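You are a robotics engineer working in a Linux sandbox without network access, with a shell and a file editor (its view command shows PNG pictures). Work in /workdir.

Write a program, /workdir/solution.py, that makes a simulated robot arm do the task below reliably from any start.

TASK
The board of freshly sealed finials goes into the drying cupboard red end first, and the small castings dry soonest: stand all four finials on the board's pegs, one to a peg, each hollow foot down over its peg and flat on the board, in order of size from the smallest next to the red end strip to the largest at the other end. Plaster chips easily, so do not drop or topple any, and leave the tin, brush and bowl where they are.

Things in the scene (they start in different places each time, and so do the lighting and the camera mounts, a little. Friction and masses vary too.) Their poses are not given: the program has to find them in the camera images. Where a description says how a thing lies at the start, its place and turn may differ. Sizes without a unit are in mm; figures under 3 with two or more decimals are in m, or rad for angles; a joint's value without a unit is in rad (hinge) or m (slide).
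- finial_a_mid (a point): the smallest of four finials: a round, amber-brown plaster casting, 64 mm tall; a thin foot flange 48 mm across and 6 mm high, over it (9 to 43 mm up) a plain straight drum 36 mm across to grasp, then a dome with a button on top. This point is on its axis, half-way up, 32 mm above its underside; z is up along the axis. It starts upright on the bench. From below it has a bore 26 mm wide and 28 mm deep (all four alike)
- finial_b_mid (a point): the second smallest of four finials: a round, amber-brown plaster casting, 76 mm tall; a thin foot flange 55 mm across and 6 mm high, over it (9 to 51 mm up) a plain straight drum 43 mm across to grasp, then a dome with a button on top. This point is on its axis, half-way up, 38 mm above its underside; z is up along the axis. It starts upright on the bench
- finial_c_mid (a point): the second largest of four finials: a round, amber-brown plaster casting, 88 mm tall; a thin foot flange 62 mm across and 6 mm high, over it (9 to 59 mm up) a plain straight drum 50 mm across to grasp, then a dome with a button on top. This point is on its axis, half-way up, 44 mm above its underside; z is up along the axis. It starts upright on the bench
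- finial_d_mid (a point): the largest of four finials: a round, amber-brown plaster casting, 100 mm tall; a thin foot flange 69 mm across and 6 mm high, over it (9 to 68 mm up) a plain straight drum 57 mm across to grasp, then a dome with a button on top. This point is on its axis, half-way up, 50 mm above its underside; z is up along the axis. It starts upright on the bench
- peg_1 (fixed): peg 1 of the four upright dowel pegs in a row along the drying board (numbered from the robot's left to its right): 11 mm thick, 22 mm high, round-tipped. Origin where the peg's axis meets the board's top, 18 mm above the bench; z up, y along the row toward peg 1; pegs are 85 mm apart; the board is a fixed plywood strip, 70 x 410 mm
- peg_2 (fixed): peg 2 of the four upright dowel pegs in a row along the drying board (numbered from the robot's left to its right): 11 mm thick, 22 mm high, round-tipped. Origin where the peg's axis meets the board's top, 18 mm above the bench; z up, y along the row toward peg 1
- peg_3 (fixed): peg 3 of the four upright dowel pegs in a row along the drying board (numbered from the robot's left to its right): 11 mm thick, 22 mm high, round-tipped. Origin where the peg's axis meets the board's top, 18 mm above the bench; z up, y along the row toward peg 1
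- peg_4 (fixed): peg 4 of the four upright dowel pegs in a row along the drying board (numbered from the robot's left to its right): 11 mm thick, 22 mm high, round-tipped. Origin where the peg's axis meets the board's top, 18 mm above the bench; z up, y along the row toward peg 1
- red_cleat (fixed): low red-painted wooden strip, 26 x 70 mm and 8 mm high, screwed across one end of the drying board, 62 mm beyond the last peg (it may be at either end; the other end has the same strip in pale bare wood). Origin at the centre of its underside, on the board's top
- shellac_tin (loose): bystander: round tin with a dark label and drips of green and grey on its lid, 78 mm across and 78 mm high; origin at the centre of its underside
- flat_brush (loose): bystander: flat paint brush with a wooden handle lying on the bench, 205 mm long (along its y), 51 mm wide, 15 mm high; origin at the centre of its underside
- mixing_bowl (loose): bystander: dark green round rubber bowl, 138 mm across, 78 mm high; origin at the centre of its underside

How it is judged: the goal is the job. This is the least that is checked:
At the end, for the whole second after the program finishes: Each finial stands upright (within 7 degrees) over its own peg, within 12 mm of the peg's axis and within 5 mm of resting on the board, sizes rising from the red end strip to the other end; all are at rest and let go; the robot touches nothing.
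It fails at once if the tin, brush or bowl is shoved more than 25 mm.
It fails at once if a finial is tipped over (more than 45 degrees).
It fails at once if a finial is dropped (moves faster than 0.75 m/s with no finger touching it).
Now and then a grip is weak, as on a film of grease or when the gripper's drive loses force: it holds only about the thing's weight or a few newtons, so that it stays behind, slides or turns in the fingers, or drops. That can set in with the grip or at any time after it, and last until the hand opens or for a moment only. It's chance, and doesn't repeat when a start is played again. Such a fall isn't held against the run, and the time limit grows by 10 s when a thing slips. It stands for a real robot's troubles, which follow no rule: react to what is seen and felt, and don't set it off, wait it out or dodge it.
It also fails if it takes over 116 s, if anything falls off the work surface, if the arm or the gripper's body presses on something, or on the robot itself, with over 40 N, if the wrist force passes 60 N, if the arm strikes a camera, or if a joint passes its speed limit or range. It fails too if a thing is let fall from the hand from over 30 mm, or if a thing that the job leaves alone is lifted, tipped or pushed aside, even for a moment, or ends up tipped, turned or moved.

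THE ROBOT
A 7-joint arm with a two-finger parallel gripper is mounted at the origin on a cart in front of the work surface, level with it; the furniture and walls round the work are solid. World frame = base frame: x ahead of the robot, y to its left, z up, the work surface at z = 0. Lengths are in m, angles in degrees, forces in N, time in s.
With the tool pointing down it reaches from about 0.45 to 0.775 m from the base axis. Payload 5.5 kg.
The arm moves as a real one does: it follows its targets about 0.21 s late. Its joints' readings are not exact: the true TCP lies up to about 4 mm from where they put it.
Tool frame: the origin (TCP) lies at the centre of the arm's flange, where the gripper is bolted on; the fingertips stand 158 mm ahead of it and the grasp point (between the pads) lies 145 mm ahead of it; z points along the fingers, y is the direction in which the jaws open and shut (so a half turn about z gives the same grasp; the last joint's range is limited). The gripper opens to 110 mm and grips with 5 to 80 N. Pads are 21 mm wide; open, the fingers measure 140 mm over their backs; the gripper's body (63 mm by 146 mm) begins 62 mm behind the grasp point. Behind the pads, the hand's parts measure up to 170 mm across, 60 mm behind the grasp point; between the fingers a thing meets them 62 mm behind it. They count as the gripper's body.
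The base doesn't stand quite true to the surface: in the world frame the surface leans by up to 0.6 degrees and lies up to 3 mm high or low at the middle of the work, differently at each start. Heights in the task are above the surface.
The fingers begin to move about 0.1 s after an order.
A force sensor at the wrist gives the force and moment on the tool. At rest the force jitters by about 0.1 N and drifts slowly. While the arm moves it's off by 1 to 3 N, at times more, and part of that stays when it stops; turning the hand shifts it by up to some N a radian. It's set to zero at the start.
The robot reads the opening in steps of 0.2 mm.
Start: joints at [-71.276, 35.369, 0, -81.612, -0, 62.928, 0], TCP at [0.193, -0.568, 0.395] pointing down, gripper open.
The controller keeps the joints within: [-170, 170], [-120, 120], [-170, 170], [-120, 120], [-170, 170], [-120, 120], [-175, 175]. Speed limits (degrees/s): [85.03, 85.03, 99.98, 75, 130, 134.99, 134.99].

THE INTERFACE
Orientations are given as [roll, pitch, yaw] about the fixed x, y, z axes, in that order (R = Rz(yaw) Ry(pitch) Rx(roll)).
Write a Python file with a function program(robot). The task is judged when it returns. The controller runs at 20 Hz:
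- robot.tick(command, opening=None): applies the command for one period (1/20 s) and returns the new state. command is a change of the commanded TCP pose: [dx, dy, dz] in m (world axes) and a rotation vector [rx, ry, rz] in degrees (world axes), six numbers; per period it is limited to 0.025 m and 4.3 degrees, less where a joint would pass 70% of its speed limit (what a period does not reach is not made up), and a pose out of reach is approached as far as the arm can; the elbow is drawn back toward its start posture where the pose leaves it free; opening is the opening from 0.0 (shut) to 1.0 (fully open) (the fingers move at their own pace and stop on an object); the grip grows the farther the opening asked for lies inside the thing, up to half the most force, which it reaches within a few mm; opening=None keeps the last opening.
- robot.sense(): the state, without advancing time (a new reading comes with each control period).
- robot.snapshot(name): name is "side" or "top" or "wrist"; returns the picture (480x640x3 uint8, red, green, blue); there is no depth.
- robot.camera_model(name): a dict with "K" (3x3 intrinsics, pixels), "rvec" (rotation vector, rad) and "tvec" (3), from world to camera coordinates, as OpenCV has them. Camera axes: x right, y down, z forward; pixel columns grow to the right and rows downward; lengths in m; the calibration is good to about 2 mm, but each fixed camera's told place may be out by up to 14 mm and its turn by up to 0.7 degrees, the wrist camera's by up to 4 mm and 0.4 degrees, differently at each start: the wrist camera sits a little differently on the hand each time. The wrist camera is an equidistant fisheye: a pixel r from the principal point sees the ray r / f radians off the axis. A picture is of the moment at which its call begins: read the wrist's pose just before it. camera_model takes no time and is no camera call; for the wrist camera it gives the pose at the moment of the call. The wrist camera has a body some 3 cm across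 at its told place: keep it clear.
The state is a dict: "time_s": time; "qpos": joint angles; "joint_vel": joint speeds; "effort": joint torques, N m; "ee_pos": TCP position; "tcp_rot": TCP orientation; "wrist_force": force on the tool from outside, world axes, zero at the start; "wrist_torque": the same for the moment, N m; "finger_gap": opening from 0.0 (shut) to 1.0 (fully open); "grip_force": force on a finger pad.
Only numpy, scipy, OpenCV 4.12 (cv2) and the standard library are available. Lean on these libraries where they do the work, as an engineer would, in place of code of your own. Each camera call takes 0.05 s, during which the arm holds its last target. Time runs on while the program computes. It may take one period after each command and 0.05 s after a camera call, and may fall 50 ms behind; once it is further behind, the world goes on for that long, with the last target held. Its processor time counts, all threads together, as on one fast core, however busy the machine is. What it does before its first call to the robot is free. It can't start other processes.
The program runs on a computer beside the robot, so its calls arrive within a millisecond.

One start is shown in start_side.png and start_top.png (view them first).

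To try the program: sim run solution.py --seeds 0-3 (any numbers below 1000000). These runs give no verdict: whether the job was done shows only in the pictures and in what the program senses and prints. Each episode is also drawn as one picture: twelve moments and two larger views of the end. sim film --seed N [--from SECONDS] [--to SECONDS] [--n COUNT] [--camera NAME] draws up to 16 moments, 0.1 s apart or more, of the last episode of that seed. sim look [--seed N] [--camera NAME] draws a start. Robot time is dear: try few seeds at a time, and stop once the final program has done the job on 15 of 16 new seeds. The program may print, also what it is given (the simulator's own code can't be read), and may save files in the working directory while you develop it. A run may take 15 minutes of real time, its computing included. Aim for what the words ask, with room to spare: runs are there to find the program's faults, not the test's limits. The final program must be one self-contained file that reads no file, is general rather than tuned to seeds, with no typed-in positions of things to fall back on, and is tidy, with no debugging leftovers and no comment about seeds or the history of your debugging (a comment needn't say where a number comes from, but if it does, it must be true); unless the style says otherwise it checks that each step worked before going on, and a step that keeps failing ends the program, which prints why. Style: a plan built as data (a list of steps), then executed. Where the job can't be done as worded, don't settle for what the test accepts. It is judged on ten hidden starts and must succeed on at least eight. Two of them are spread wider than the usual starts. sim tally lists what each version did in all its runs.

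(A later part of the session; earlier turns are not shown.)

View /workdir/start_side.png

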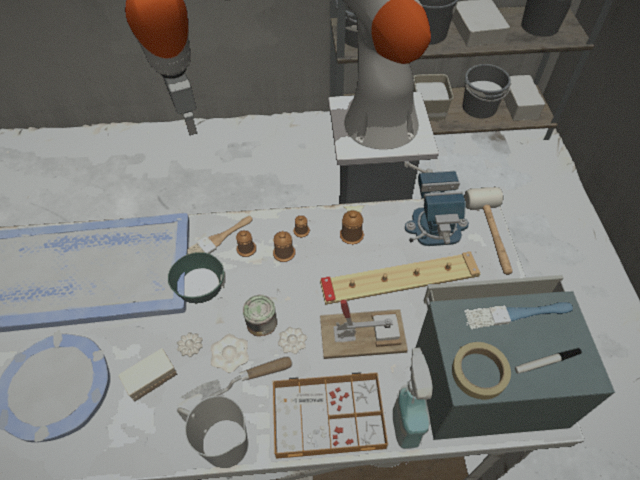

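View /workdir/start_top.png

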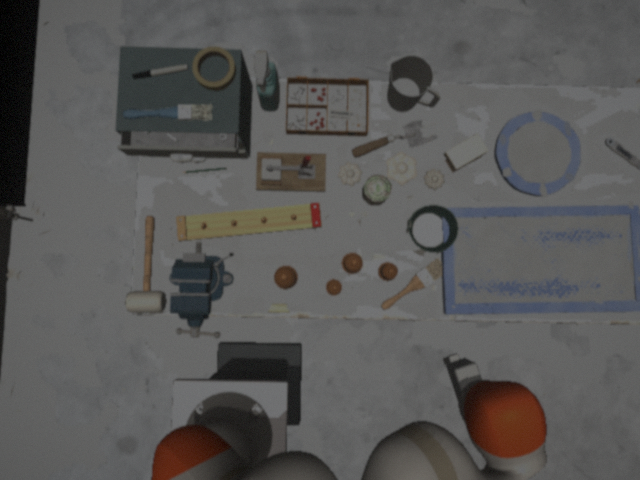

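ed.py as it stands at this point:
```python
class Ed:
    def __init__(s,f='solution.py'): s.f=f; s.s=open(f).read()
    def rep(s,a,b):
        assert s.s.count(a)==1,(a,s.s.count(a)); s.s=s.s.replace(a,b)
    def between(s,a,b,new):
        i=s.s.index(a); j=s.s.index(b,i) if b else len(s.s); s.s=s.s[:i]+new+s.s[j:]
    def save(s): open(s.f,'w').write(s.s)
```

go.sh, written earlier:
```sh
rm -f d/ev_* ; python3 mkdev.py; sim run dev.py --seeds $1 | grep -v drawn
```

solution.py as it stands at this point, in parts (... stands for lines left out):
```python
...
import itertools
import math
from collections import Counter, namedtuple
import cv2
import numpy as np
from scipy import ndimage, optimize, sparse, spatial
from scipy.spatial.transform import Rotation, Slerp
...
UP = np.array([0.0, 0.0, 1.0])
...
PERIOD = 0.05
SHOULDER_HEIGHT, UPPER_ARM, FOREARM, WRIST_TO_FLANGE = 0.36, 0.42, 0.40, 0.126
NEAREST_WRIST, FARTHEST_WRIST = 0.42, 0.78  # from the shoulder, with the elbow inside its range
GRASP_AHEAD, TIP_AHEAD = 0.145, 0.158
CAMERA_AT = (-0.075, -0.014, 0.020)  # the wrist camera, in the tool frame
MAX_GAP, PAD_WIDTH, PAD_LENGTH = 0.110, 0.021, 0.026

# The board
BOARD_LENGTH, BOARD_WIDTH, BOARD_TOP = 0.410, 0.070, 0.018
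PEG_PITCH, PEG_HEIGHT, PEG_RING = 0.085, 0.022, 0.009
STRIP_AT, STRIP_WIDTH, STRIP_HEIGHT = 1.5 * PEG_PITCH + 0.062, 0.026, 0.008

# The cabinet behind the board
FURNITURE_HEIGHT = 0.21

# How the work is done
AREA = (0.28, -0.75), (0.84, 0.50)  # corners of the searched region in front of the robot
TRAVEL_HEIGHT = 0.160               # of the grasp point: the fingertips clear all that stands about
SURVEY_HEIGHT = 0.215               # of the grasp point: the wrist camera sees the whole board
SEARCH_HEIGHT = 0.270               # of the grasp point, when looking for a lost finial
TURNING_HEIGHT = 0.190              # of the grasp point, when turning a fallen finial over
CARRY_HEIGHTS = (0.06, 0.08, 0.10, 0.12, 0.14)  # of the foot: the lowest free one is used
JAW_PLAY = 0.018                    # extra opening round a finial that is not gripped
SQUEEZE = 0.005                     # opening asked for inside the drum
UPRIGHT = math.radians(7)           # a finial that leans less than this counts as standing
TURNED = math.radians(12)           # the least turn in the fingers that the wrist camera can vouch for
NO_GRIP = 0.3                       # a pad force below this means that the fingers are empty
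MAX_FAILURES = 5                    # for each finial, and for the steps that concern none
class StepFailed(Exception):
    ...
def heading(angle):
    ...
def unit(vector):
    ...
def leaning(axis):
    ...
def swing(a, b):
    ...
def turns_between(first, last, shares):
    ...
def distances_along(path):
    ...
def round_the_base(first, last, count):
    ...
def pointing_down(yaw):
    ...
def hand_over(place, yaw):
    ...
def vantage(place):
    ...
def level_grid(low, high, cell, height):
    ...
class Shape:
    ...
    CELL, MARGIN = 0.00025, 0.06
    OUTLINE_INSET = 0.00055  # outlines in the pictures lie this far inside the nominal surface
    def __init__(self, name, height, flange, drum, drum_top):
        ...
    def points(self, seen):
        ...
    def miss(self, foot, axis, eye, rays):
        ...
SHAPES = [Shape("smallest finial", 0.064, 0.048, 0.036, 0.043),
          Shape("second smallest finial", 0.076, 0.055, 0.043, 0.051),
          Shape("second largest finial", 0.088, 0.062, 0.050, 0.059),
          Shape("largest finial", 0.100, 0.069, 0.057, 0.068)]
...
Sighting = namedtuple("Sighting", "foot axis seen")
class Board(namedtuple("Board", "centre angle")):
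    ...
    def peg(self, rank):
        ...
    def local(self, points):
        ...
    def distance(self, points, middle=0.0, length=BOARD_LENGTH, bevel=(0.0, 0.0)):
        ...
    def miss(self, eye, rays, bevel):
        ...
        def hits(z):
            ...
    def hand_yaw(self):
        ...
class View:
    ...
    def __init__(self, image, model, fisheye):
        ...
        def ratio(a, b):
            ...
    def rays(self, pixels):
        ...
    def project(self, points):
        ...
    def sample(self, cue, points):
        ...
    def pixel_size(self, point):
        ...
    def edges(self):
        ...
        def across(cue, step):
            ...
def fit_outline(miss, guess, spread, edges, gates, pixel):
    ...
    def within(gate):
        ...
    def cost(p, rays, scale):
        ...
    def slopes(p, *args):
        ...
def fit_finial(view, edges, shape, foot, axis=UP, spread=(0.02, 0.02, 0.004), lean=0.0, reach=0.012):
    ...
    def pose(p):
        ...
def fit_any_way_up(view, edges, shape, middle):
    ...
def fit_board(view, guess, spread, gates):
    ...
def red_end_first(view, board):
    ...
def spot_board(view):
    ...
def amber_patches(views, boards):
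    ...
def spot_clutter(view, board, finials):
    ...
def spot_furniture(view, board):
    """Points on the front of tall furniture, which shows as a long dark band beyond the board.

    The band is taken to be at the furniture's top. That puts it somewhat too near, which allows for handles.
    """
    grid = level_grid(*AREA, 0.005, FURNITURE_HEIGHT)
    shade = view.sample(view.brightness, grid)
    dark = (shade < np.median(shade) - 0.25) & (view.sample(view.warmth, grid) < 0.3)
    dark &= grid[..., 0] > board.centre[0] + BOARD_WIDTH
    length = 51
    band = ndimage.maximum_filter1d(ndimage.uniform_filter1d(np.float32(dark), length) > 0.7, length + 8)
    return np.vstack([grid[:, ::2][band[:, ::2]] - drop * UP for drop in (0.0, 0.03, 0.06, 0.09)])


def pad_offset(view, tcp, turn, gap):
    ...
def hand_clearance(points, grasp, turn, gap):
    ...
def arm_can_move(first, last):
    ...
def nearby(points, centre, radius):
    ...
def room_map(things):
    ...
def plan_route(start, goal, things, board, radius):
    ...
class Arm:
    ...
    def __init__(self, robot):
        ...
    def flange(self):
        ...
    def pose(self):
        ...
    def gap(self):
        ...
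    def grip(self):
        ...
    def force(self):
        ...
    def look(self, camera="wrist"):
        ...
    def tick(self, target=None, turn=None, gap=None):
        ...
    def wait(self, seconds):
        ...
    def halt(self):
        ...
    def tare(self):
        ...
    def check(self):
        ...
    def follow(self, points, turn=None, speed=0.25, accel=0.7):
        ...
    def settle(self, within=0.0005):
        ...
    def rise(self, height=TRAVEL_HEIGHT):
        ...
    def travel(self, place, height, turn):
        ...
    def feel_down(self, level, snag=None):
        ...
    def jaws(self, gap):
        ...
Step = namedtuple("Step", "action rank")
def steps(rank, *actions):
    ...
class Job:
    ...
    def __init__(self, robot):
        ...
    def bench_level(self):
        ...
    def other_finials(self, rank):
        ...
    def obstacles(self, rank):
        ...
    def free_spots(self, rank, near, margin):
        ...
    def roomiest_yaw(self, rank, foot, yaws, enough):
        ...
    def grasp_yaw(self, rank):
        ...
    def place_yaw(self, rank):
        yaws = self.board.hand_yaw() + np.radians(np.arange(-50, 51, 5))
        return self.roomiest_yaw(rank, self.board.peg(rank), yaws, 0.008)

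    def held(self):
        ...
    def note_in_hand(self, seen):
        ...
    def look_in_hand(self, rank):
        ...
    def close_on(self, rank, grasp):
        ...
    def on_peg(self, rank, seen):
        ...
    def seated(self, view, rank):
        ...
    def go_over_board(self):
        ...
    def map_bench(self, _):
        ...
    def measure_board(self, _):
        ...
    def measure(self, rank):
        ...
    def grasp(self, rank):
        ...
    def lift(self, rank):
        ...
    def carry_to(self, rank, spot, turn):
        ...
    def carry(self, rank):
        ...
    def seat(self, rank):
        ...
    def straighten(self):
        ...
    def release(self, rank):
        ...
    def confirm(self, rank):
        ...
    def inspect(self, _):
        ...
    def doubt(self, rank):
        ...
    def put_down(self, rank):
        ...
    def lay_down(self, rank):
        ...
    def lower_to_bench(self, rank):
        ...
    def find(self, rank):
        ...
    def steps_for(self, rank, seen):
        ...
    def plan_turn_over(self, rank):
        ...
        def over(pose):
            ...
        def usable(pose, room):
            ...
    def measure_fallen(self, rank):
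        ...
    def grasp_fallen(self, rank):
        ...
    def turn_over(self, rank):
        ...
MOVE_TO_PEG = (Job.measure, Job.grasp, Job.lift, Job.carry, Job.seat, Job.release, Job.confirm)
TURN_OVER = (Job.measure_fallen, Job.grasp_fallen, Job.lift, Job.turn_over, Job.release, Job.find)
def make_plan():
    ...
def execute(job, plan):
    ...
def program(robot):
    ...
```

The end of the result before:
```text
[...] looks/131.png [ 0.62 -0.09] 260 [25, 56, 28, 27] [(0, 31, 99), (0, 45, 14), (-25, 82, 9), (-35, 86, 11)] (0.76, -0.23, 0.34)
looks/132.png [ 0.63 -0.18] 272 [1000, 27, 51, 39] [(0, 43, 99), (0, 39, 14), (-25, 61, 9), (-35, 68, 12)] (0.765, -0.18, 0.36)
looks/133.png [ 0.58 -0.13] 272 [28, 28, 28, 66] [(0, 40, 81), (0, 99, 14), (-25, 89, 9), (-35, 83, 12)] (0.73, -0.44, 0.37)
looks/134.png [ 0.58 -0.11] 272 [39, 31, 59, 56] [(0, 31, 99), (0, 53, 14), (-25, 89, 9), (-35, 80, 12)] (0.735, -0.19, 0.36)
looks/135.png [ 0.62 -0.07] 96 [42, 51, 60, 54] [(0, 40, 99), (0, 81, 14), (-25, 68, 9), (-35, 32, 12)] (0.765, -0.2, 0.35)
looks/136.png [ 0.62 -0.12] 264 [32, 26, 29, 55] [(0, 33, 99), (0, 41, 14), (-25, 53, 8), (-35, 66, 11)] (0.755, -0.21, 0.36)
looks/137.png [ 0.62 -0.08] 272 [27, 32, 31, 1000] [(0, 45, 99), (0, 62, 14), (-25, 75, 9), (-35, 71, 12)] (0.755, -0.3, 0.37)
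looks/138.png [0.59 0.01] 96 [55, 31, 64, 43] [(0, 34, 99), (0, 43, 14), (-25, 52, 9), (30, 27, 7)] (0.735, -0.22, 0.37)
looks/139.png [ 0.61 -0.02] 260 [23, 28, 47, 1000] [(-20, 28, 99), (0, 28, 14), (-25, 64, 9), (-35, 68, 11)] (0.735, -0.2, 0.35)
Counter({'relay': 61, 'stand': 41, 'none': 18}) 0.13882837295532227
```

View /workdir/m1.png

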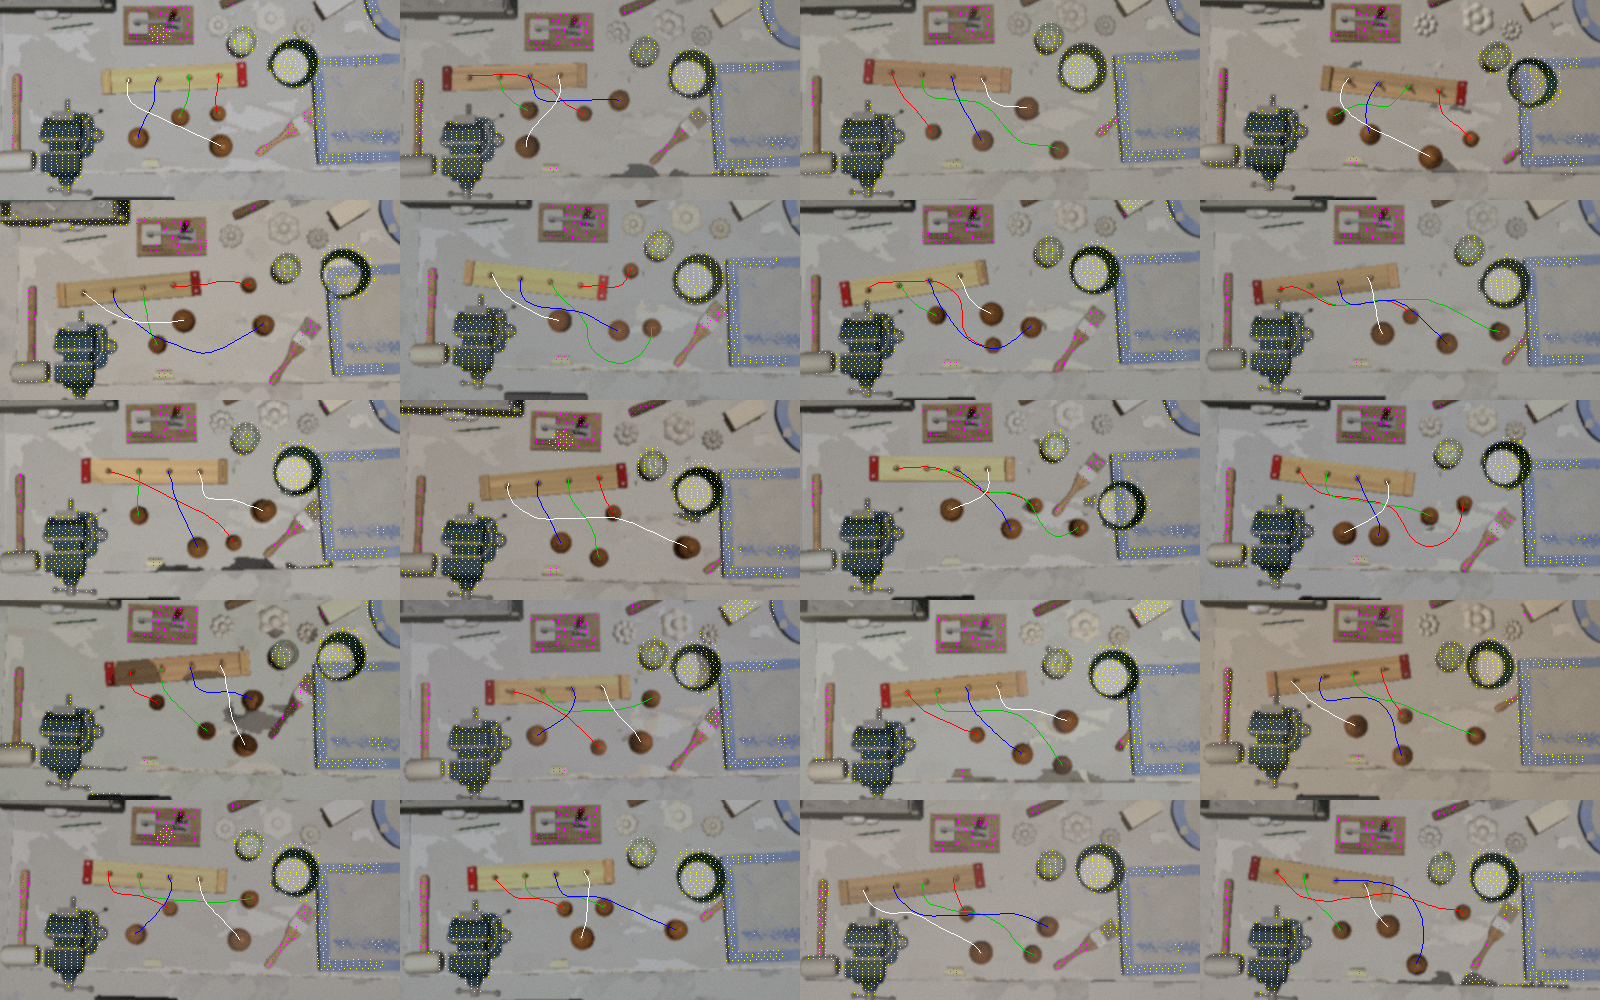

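```bash
cd /workdir; python3 - <<'E'
from ed import Ed
e=Ed()
e.rep('''    """Points on the front of tall furniture, which shows as a long dark band beyond the board.

    The band is taken to be at the furniture's top. That puts it somewhat too near, which allows for handles.
    """''','''    """Points on the front of tall furniture, which shows as a long dark band beyond the board."""''')
e.rep("grid[:, ::2][band[:, ::2]] - drop * UP for","grid[:, ::2][band[:, ::2]] - (HANDLE_DEPTH, 0, drop) for")
e.rep("FURNITURE_HEIGHT = 0.21","FURNITURE_HEIGHT, HANDLE_DEPTH = 0.21, 0.02")
e.rep("yaws, 0.008)","yaws, 0.01)")
e.save()
E
sh go.sh 138-139; for f in d/ev_*; do echo $f; grep -E "release|seat|fit_board|put_down" $f; done
```

```text
seed 138: ran (69.25 s, 0.95 s of it while the program computed)
  peaks (forces smoothed over 0.04 s; joint_speed as a share of its limit): {'wrist_N': 17.69, 'joint_speed': 0.49}
  printed:
    smallest finial: step 'lift' failed: the grip fell to 10.8 N
    second smallest finial: step 'seat' failed: the grip fell to 11.5 N
    All four finials are seen standing on their pegs.
    log 4525
seed 139: ran (71.1 s, 0.85 s of it while the program computed)
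  peaks (forces smoothed over 0.04 s; joint_speed as a share of its limit): {'wrist_N': 14.68, 'joint_speed': 0.46}
  printed:
    smallest finial: step 'lift' failed: the grip fell to 23.6 N
    largest finial: step 'lift' failed: the grip fell to 17.5 N
    All four finials are seen standing on their pegs.
    log 5611
2 run
d/ev_4525.txt
  3.77     fit_board #3 ([600.6, -9.0, 15.5], 'd', [0.6, 5.0, -2.5], 97.2, np.float64(1.03))
  8.12 put_down (0,) [517.0, -164.9, 30.6] yaw 185 peg 
  9.32 release (0,) [517.2, -164.9, 30.8] yaw 185 peg [616.5, -135.5, 15.5]
 16.60 seat (0,) [614.5, -135.9, 86.1] yaw 143 peg 
 16.80     fit_board #12 ([601.3, -10.5, 15.5], 'd', [0.6, -1.5, 0.0], 97.2, np.float64(0.62))
 20.00 release (0,) [617.0, -136.6, 45.6] yaw 142 peg [616.5, -135.5, 15.5]
 30.20 seat (1,) [603.7, -51.2, 94.8] yaw 157 peg 
 30.40     fit_board #17 ([600.9, -10.1, 15.3], 'd', [0.3, -1.2, -0.2], 97.2, np.float64(0.68))
 33.20 put_down (1,) [606.1, -52.2, 54.6] yaw 157 peg 
 33.25 seat (1,) [606.1, -52.2, 54.6] yaw 157 peg 
 33.30     fit_board #19 ([600.7, -9.2, 15.5], 'd', [0.1, -0.2, 0.0], 97.2, np.float64(0.57))
 33.95 release (1,) [606.1, -51.5, 54.4] yaw 157 peg [605.9, -51.1, 15.5]
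 44.72 seat (2,) [593.2, 32.3, 102.8] yaw 157 peg 
 44.92     fit_board #24 ([601.1, -10.5, 15.5], 'd', [0.5, -1.6, 0.0], 97.2, np.float64(0.61))
 48.77 release (2,) [595.7, 31.5, 59.3] yaw 157 peg [595.3, 33.2, 15.5]
 59.92 seat (3,) [584.6, 117.5, 122.9] yaw 152 peg 
 60.27     fit_board #29 ([601.0, -9.6, 15.5], 'd', [0.4, -0.6, 0.0], 97.2, np.float64(0.48))
 64.47 release (3,) [584.8, 116.8, 66.6] yaw 152 peg [584.7, 117.5, 15.5]
d/ev_5611.txt
  3.87     fit_board #3 ([617.8, -23.5, 20.6], 'd', [-6.2, 6.5, 2.6], 262.5, np.float64(1.02))
  8.82 put_down (0,) [531.2, -426.9, 31.9] yaw 155 peg 
  8.82 release (0,) [531.2, -426.9, 31.9] yaw 155 peg [634.5, 102.9, 20.6]
 18.52 seat (0,) [633.8, 102.5, 104.7] yaw 143 peg 
 18.93     fit_board #10 ([617.5, -22.0, 20.5], 'd', [-0.3, 1.5, -0.0], 262.5, np.float64(0.71))
 22.27 release (0,) [633.9, 104.8, 51.3] yaw 142 peg [634.5, 102.9, 20.6]
 31.07 seat (1,) [621.2, 17.9, 100.3] yaw 143 peg 
 31.27     fit_board #15 ([617.4, -22.3, 20.3], 'd', [-0.4, 1.2, -0.2], 262.5, np.float64(0.76))
 34.83 release (1,) [622.8, 20.0, 57.9] yaw 142 peg [623.3, 18.6, 20.6]
 44.98 seat (2,) [609.7, -66.1, 107.8] yaw 143 peg 
 45.17     fit_board #20 ([617.4, -22.4, 20.5], 'd', [-0.4, 1.1, -0.0], 262.5, np.float64(0.74))
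 49.12 release (2,) [611.7, -64.4, 64.2] yaw 143 peg [612.2, -65.6, 20.6]
 54.83 put_down (3,) [487.5, -216.4, 53.7] yaw 170 peg 
 54.83 release (3,) [487.5, -216.4, 53.7] yaw 170 peg [601.1, -149.9, 20.6]
 61.88 seat (3,) [598.8, -150.5, 116.1] yaw 138 peg 
 62.08     fit_board #28 ([617.3, -23.4, 20.6], 'd', [-0.5, 0.1, 0.0], 262.5, np.float64(0.61))
 66.22 release (3,) [600.3, -149.7, 71.5] yaw 138 peg [601.1, -149.9, 20.6]
```

```bash
cd /workdir; md5sum solution.py; sim run solution.py --seeds 200-207 | grep -v drawn
```

```text
c2f8f4e747ba35b7d342abcbc5448ecf  solution.py
seed 200: ran (62.17 s, 0.72 s of it while the program computed)
  peaks (forces smoothed over 0.04 s; joint_speed as a share of its limit): {'wrist_N': 14.5, 'joint_speed': 0.49}
  printed:
    largest finial: step 'lift' failed: the grip fell to 15.7 N
    All four finials are seen standing on their pegs.
seed 201: ran (60.34 s, 0.99 s of it while the program computed)
  peaks (forces smoothed over 0.04 s; joint_speed as a share of its limit): {'wrist_N': 12.18, 'joint_speed': 0.64}
  printed:
    second smallest finial: step 'doubt' failed: in the last look it is not standing over its peg
    All four finials are seen standing on their pegs.
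seed 202: ran (63.09 s, 0.69 s of it while the program computed)
  peaks (forces smoothed over 0.04 s; joint_speed as a share of its limit): {'wrist_N': 14.75, 'joint_speed': 0.55}
  printed:
    second smallest finial: step 'lift' failed: the grip fell to 9.5 N
    All four finials are seen standing on their pegs.
seed 203: ran (63.14 s, 0.64 s of it while the program computed)
  peaks (forces smoothed over 0.04 s; joint_speed as a share of its limit): {'wrist_N': 11.95, 'joint_speed': 0.51}
  printed:
    second smallest finial: step 'lift' failed: the grip fell to 23.5 N
    All four finials are seen standing on their pegs.
seed 204: ran (59.16 s, 0.86 s of it while the program computed)
  peaks (forces smoothed over 0.04 s; joint_speed as a share of its limit): {'wrist_N': 14.43, 'joint_speed': 0.59}
  printed:
    All four finials are seen standing on their pegs.
seed 205: ran (60.29 s, 0.84 s of it while the program computed)
  peaks (forces smoothed over 0.04 s; joint_speed as a share of its limit): {'wrist_N': 15.65, 'joint_speed': 0.46}
  printed:
    All four finials are seen standing on their pegs.
seed 206: ran (56.98 s, 0.78 s of it while the program computed)
  peaks (forces smoothed over 0.04 s; joint_speed as a share of its limit): {'wrist_N': 11.17, 'joint_speed': 0.56}
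  printed:
    All four finials are seen standing on their pegs.
seed 207: ran (61.14 s, 0.84 s of it while the program computed)
  peaks (forces smoothed over 0.04 s; joint_speed as a share of its limit): {'wrist_N': 14.53, 'joint_speed': 0.59}
  printed:
    All four finials are seen standing on their pegs.
8 run
```

```bash
cd /workdir; cat > mont.py <<'E'
import cv2,numpy as np,glob,sys,os
T=[]
for s in range(int(sys.argv[1]),int(sys.argv[2])+1):
    f=max(glob.glob(f'pics/film_*_{s}.png'),key=os.path.getmtime);im=cv2.imread(f)
    t=np.hstack([im[0:225,0:300],im[450:675,900:1200],cv2.resize(im[740:965,0:600],(400,225))]);T.append(cv2.putText(t,str(s),(610,215),0,.7,(0,0,255),2))
cv2.imwrite('m0.png',np.vstack([np.hstack(T[i:i+2]) for i in range(0,len(T),2)]))
E
python3 mont.py 200 207
```

View /workdir/m0.png

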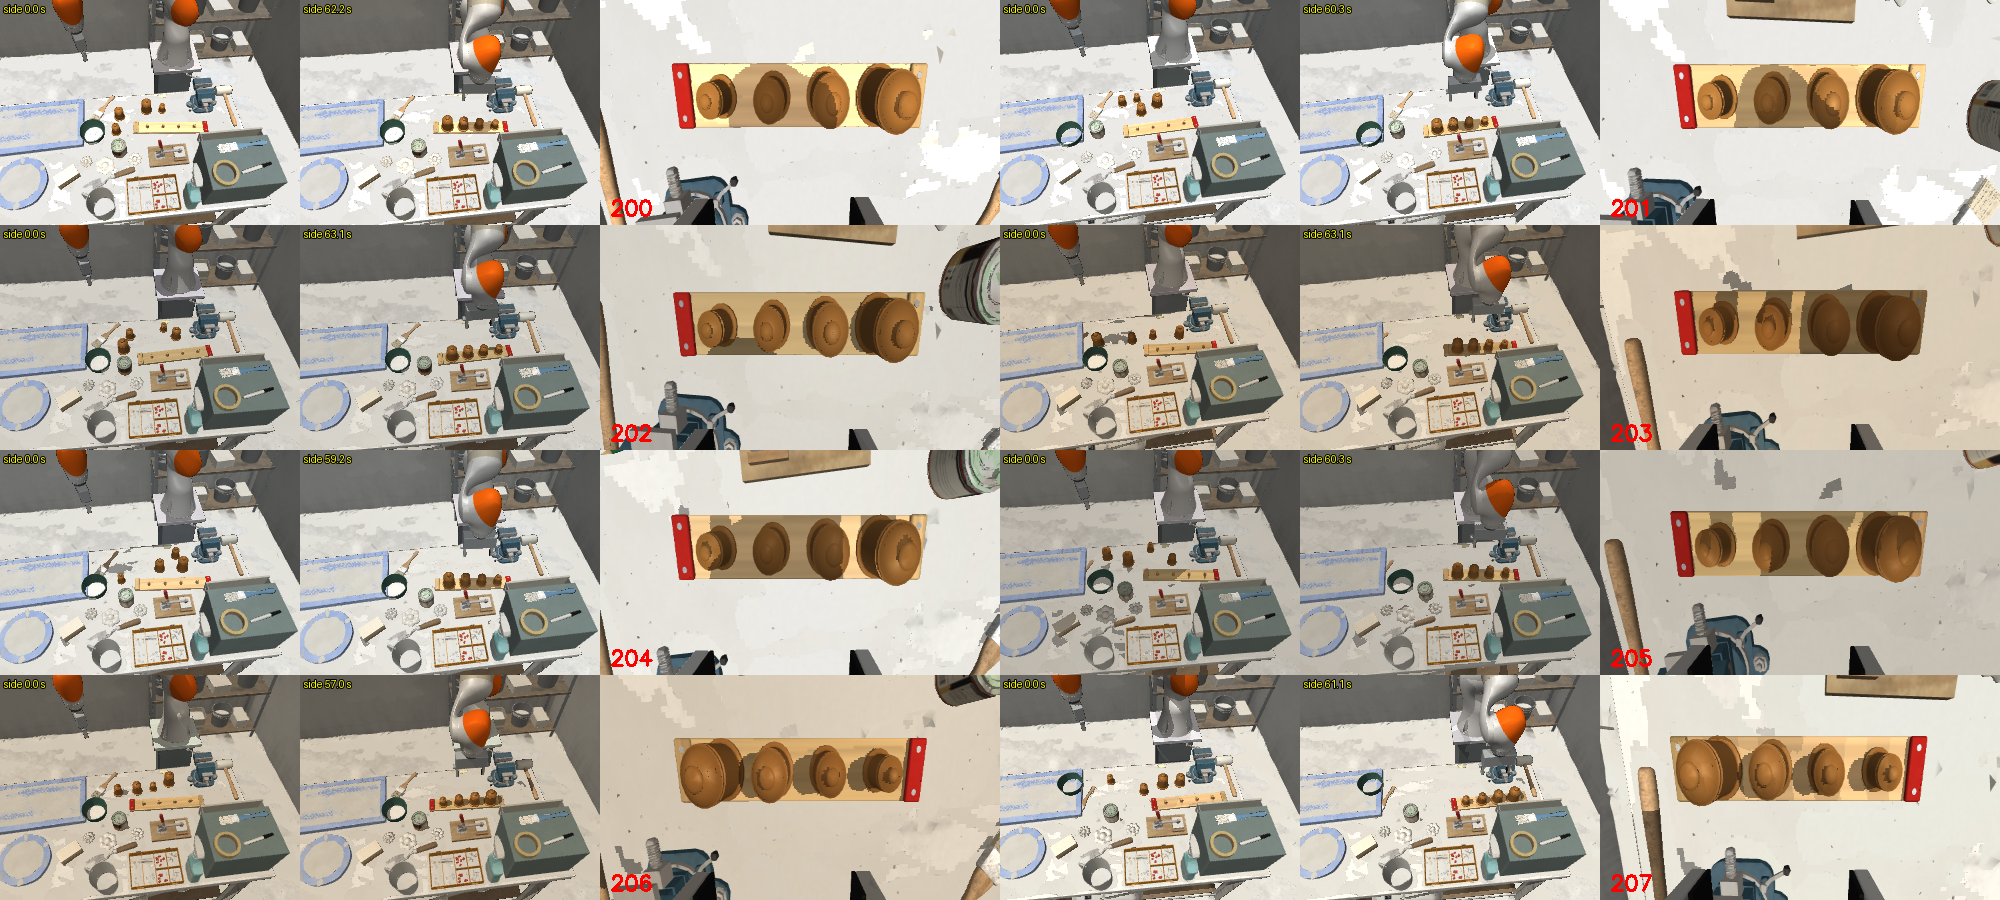

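```bash
cd /workdir; sim run solution.py --seeds 208-215 | grep -v drawn; python3 mont.py 208 215; md5sum solution.py; sim tally
```

View /workdir/m0.png

```text
seed 208: ran (71.48 s, 0.78 s of it while the program computed)
  peaks (forces smoothed over 0.04 s; joint_speed as a share of its limit): {'wrist_N': 13.31, 'joint_speed': 0.44}
  printed:
    smallest finial: step 'lift' failed: the grip fell to 12.6 N
    largest finial: step 'lift' failed: the grip fell to 9.5 N
    All four finials are seen standing on their pegs.
seed 209: ran (63.33 s, 0.92 s of it while the program computed)
  peaks (forces smoothed over 0.04 s; joint_speed as a share of its limit): {'wrist_N': 11.72, 'joint_speed': 0.48}
  printed:
    All four finials are seen standing on their pegs.
seed 210: ran (57.91 s, 0.96 s of it while the program computed)
  peaks (forces smoothed over 0.04 s; joint_speed as a share of its limit): {'wrist_N': 12.56, 'joint_speed': 0.68}
  printed:
    All four finials are seen standing on their pegs.
seed 211: ran (59.32 s, 0.82 s of it while the program computed)
  peaks (forces smoothed over 0.04 s; joint_speed as a share of its limit): {'wrist_N': 13.03, 'joint_speed': 0.58}
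  printed:
    All four finials are seen standing on their pegs.
seed 212: ran (57.9 s, 0.8 s of it while the program computed)
  peaks (forces smoothed over 0.04 s; joint_speed as a share of its limit): {'wrist_N': 15.09, 'joint_speed': 0.56}
  printed:
    All four finials are seen standing on their pegs.
seed 213: ran (58.37 s, 0.82 s of it while the program computed)
  peaks (forces smoothed over 0.04 s; joint_speed as a share of its limit): {'wrist_N': 12.88, 'joint_speed': 0.57}
  printed:
    All four finials are seen standing on their pegs.
seed 214: ran (66.95 s, 0.95 s of it while the program computed)
  peaks (forces smoothed over 0.04 s; joint_speed as a share of its limit): {'wrist_N': 12.44, 'joint_speed': 0.52}
  printed:
    smallest finial: step 'seat' failed: the grip fell to 9.6 N
    second largest finial: step 'lift' failed: the grip fell to 7.0 N
    second largest finial: step 'lift' failed: the grip fell to 10.6 N
    All four finials are seen standing on their pegs.
seed 215: ran (56.98 s, 0.78 s of it while the program computed)
  peaks (forces smoothed over 0.04 s; joint_speed as a share of its limit): {'wrist_N': 15.45, 'joint_speed': 0.6}
  printed:
    second smallest finial: step 'seat' failed: the grip fell to 15.9 N
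    All four finials are seen standing on their pegs.
8 run
c2f8f4e747ba35b7d342abcbc5448ecf  solution.py
version 1, probe.py: 1 runs, on seeds 0; peak wrist force 0 N, highest fall 0 mm, largest shift of a thing to be left alone 0 mm
version 2, probe.py: 3 runs, on seeds 0-2; peak wrist force 2 N, highest fall 0 mm, largest shift of a thing to be left alone 0 mm
version 3, dev.py: 1 runs, on seeds 0; peak wrist force 44 N, highest fall 0 mm, largest shift of a thing to be left alone 0 mm
version 4, dev.py: 2 runs, on seeds 0-1; peak wrist force 62 N, highest fall 0 mm, largest shift of a thing to be left alone 0 mm
version 5, dev.py: 2 runs, on seeds 0-1; peak wrist force 15 N, highest fall 0 mm, largest shift of a thing to be left alone 0 mm
version 6, dev.py: 6 runs, on seeds 2-7; peak wrist force 18 N, highest fall 0 mm, largest shift of a thing to be left alone 0 mm
version 7, dev.py: 1 runs, on seeds 2; peak wrist force 50 N, highest fall 30 mm, largest shift of a thing to be left alone 0 mm
version 8, dev.py: 2 runs, on seeds 8-9; peak wrist force 15 N, highest fall 27 mm, largest shift of a thing to be left alone 0 mm
version 9, dev.py: 2 runs, on seeds 10-11; peak wrist force 9 N, highest fall 43 mm, largest shift of a thing to be left alone 0 mm
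version 10, probe2.py: 1 runs, on seeds 139; peak wrist force 2 N, highest fall 0 mm, largest shift of a thing to be left alone 0 mm
version 11, dev.py: 2 runs, on seeds 138-139; peak wrist force 18 N, highest fall 0 mm, largest shift of a thing to be left alone 0 mm
version 12, solution.py as it stands: 16 runs, on seeds 200-215; peak wrist force 16 N, highest fall 0 mm, largest shift of a thing to be left alone 0 mm
```

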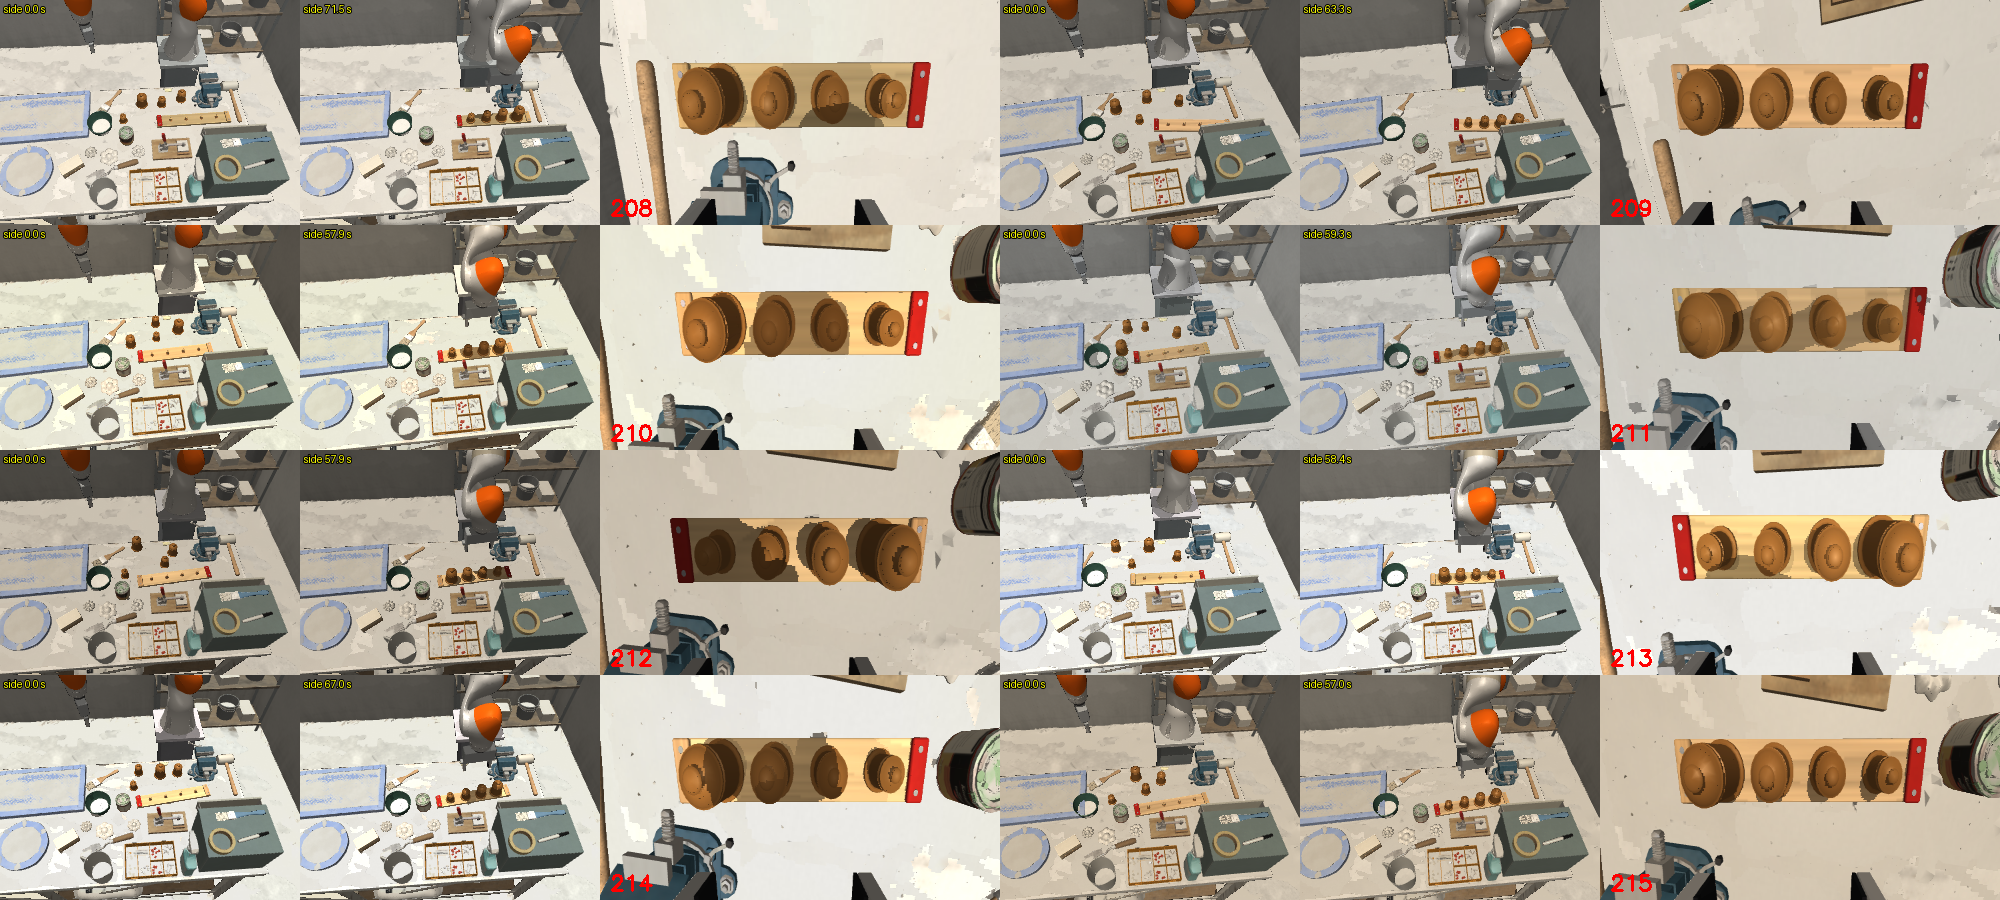

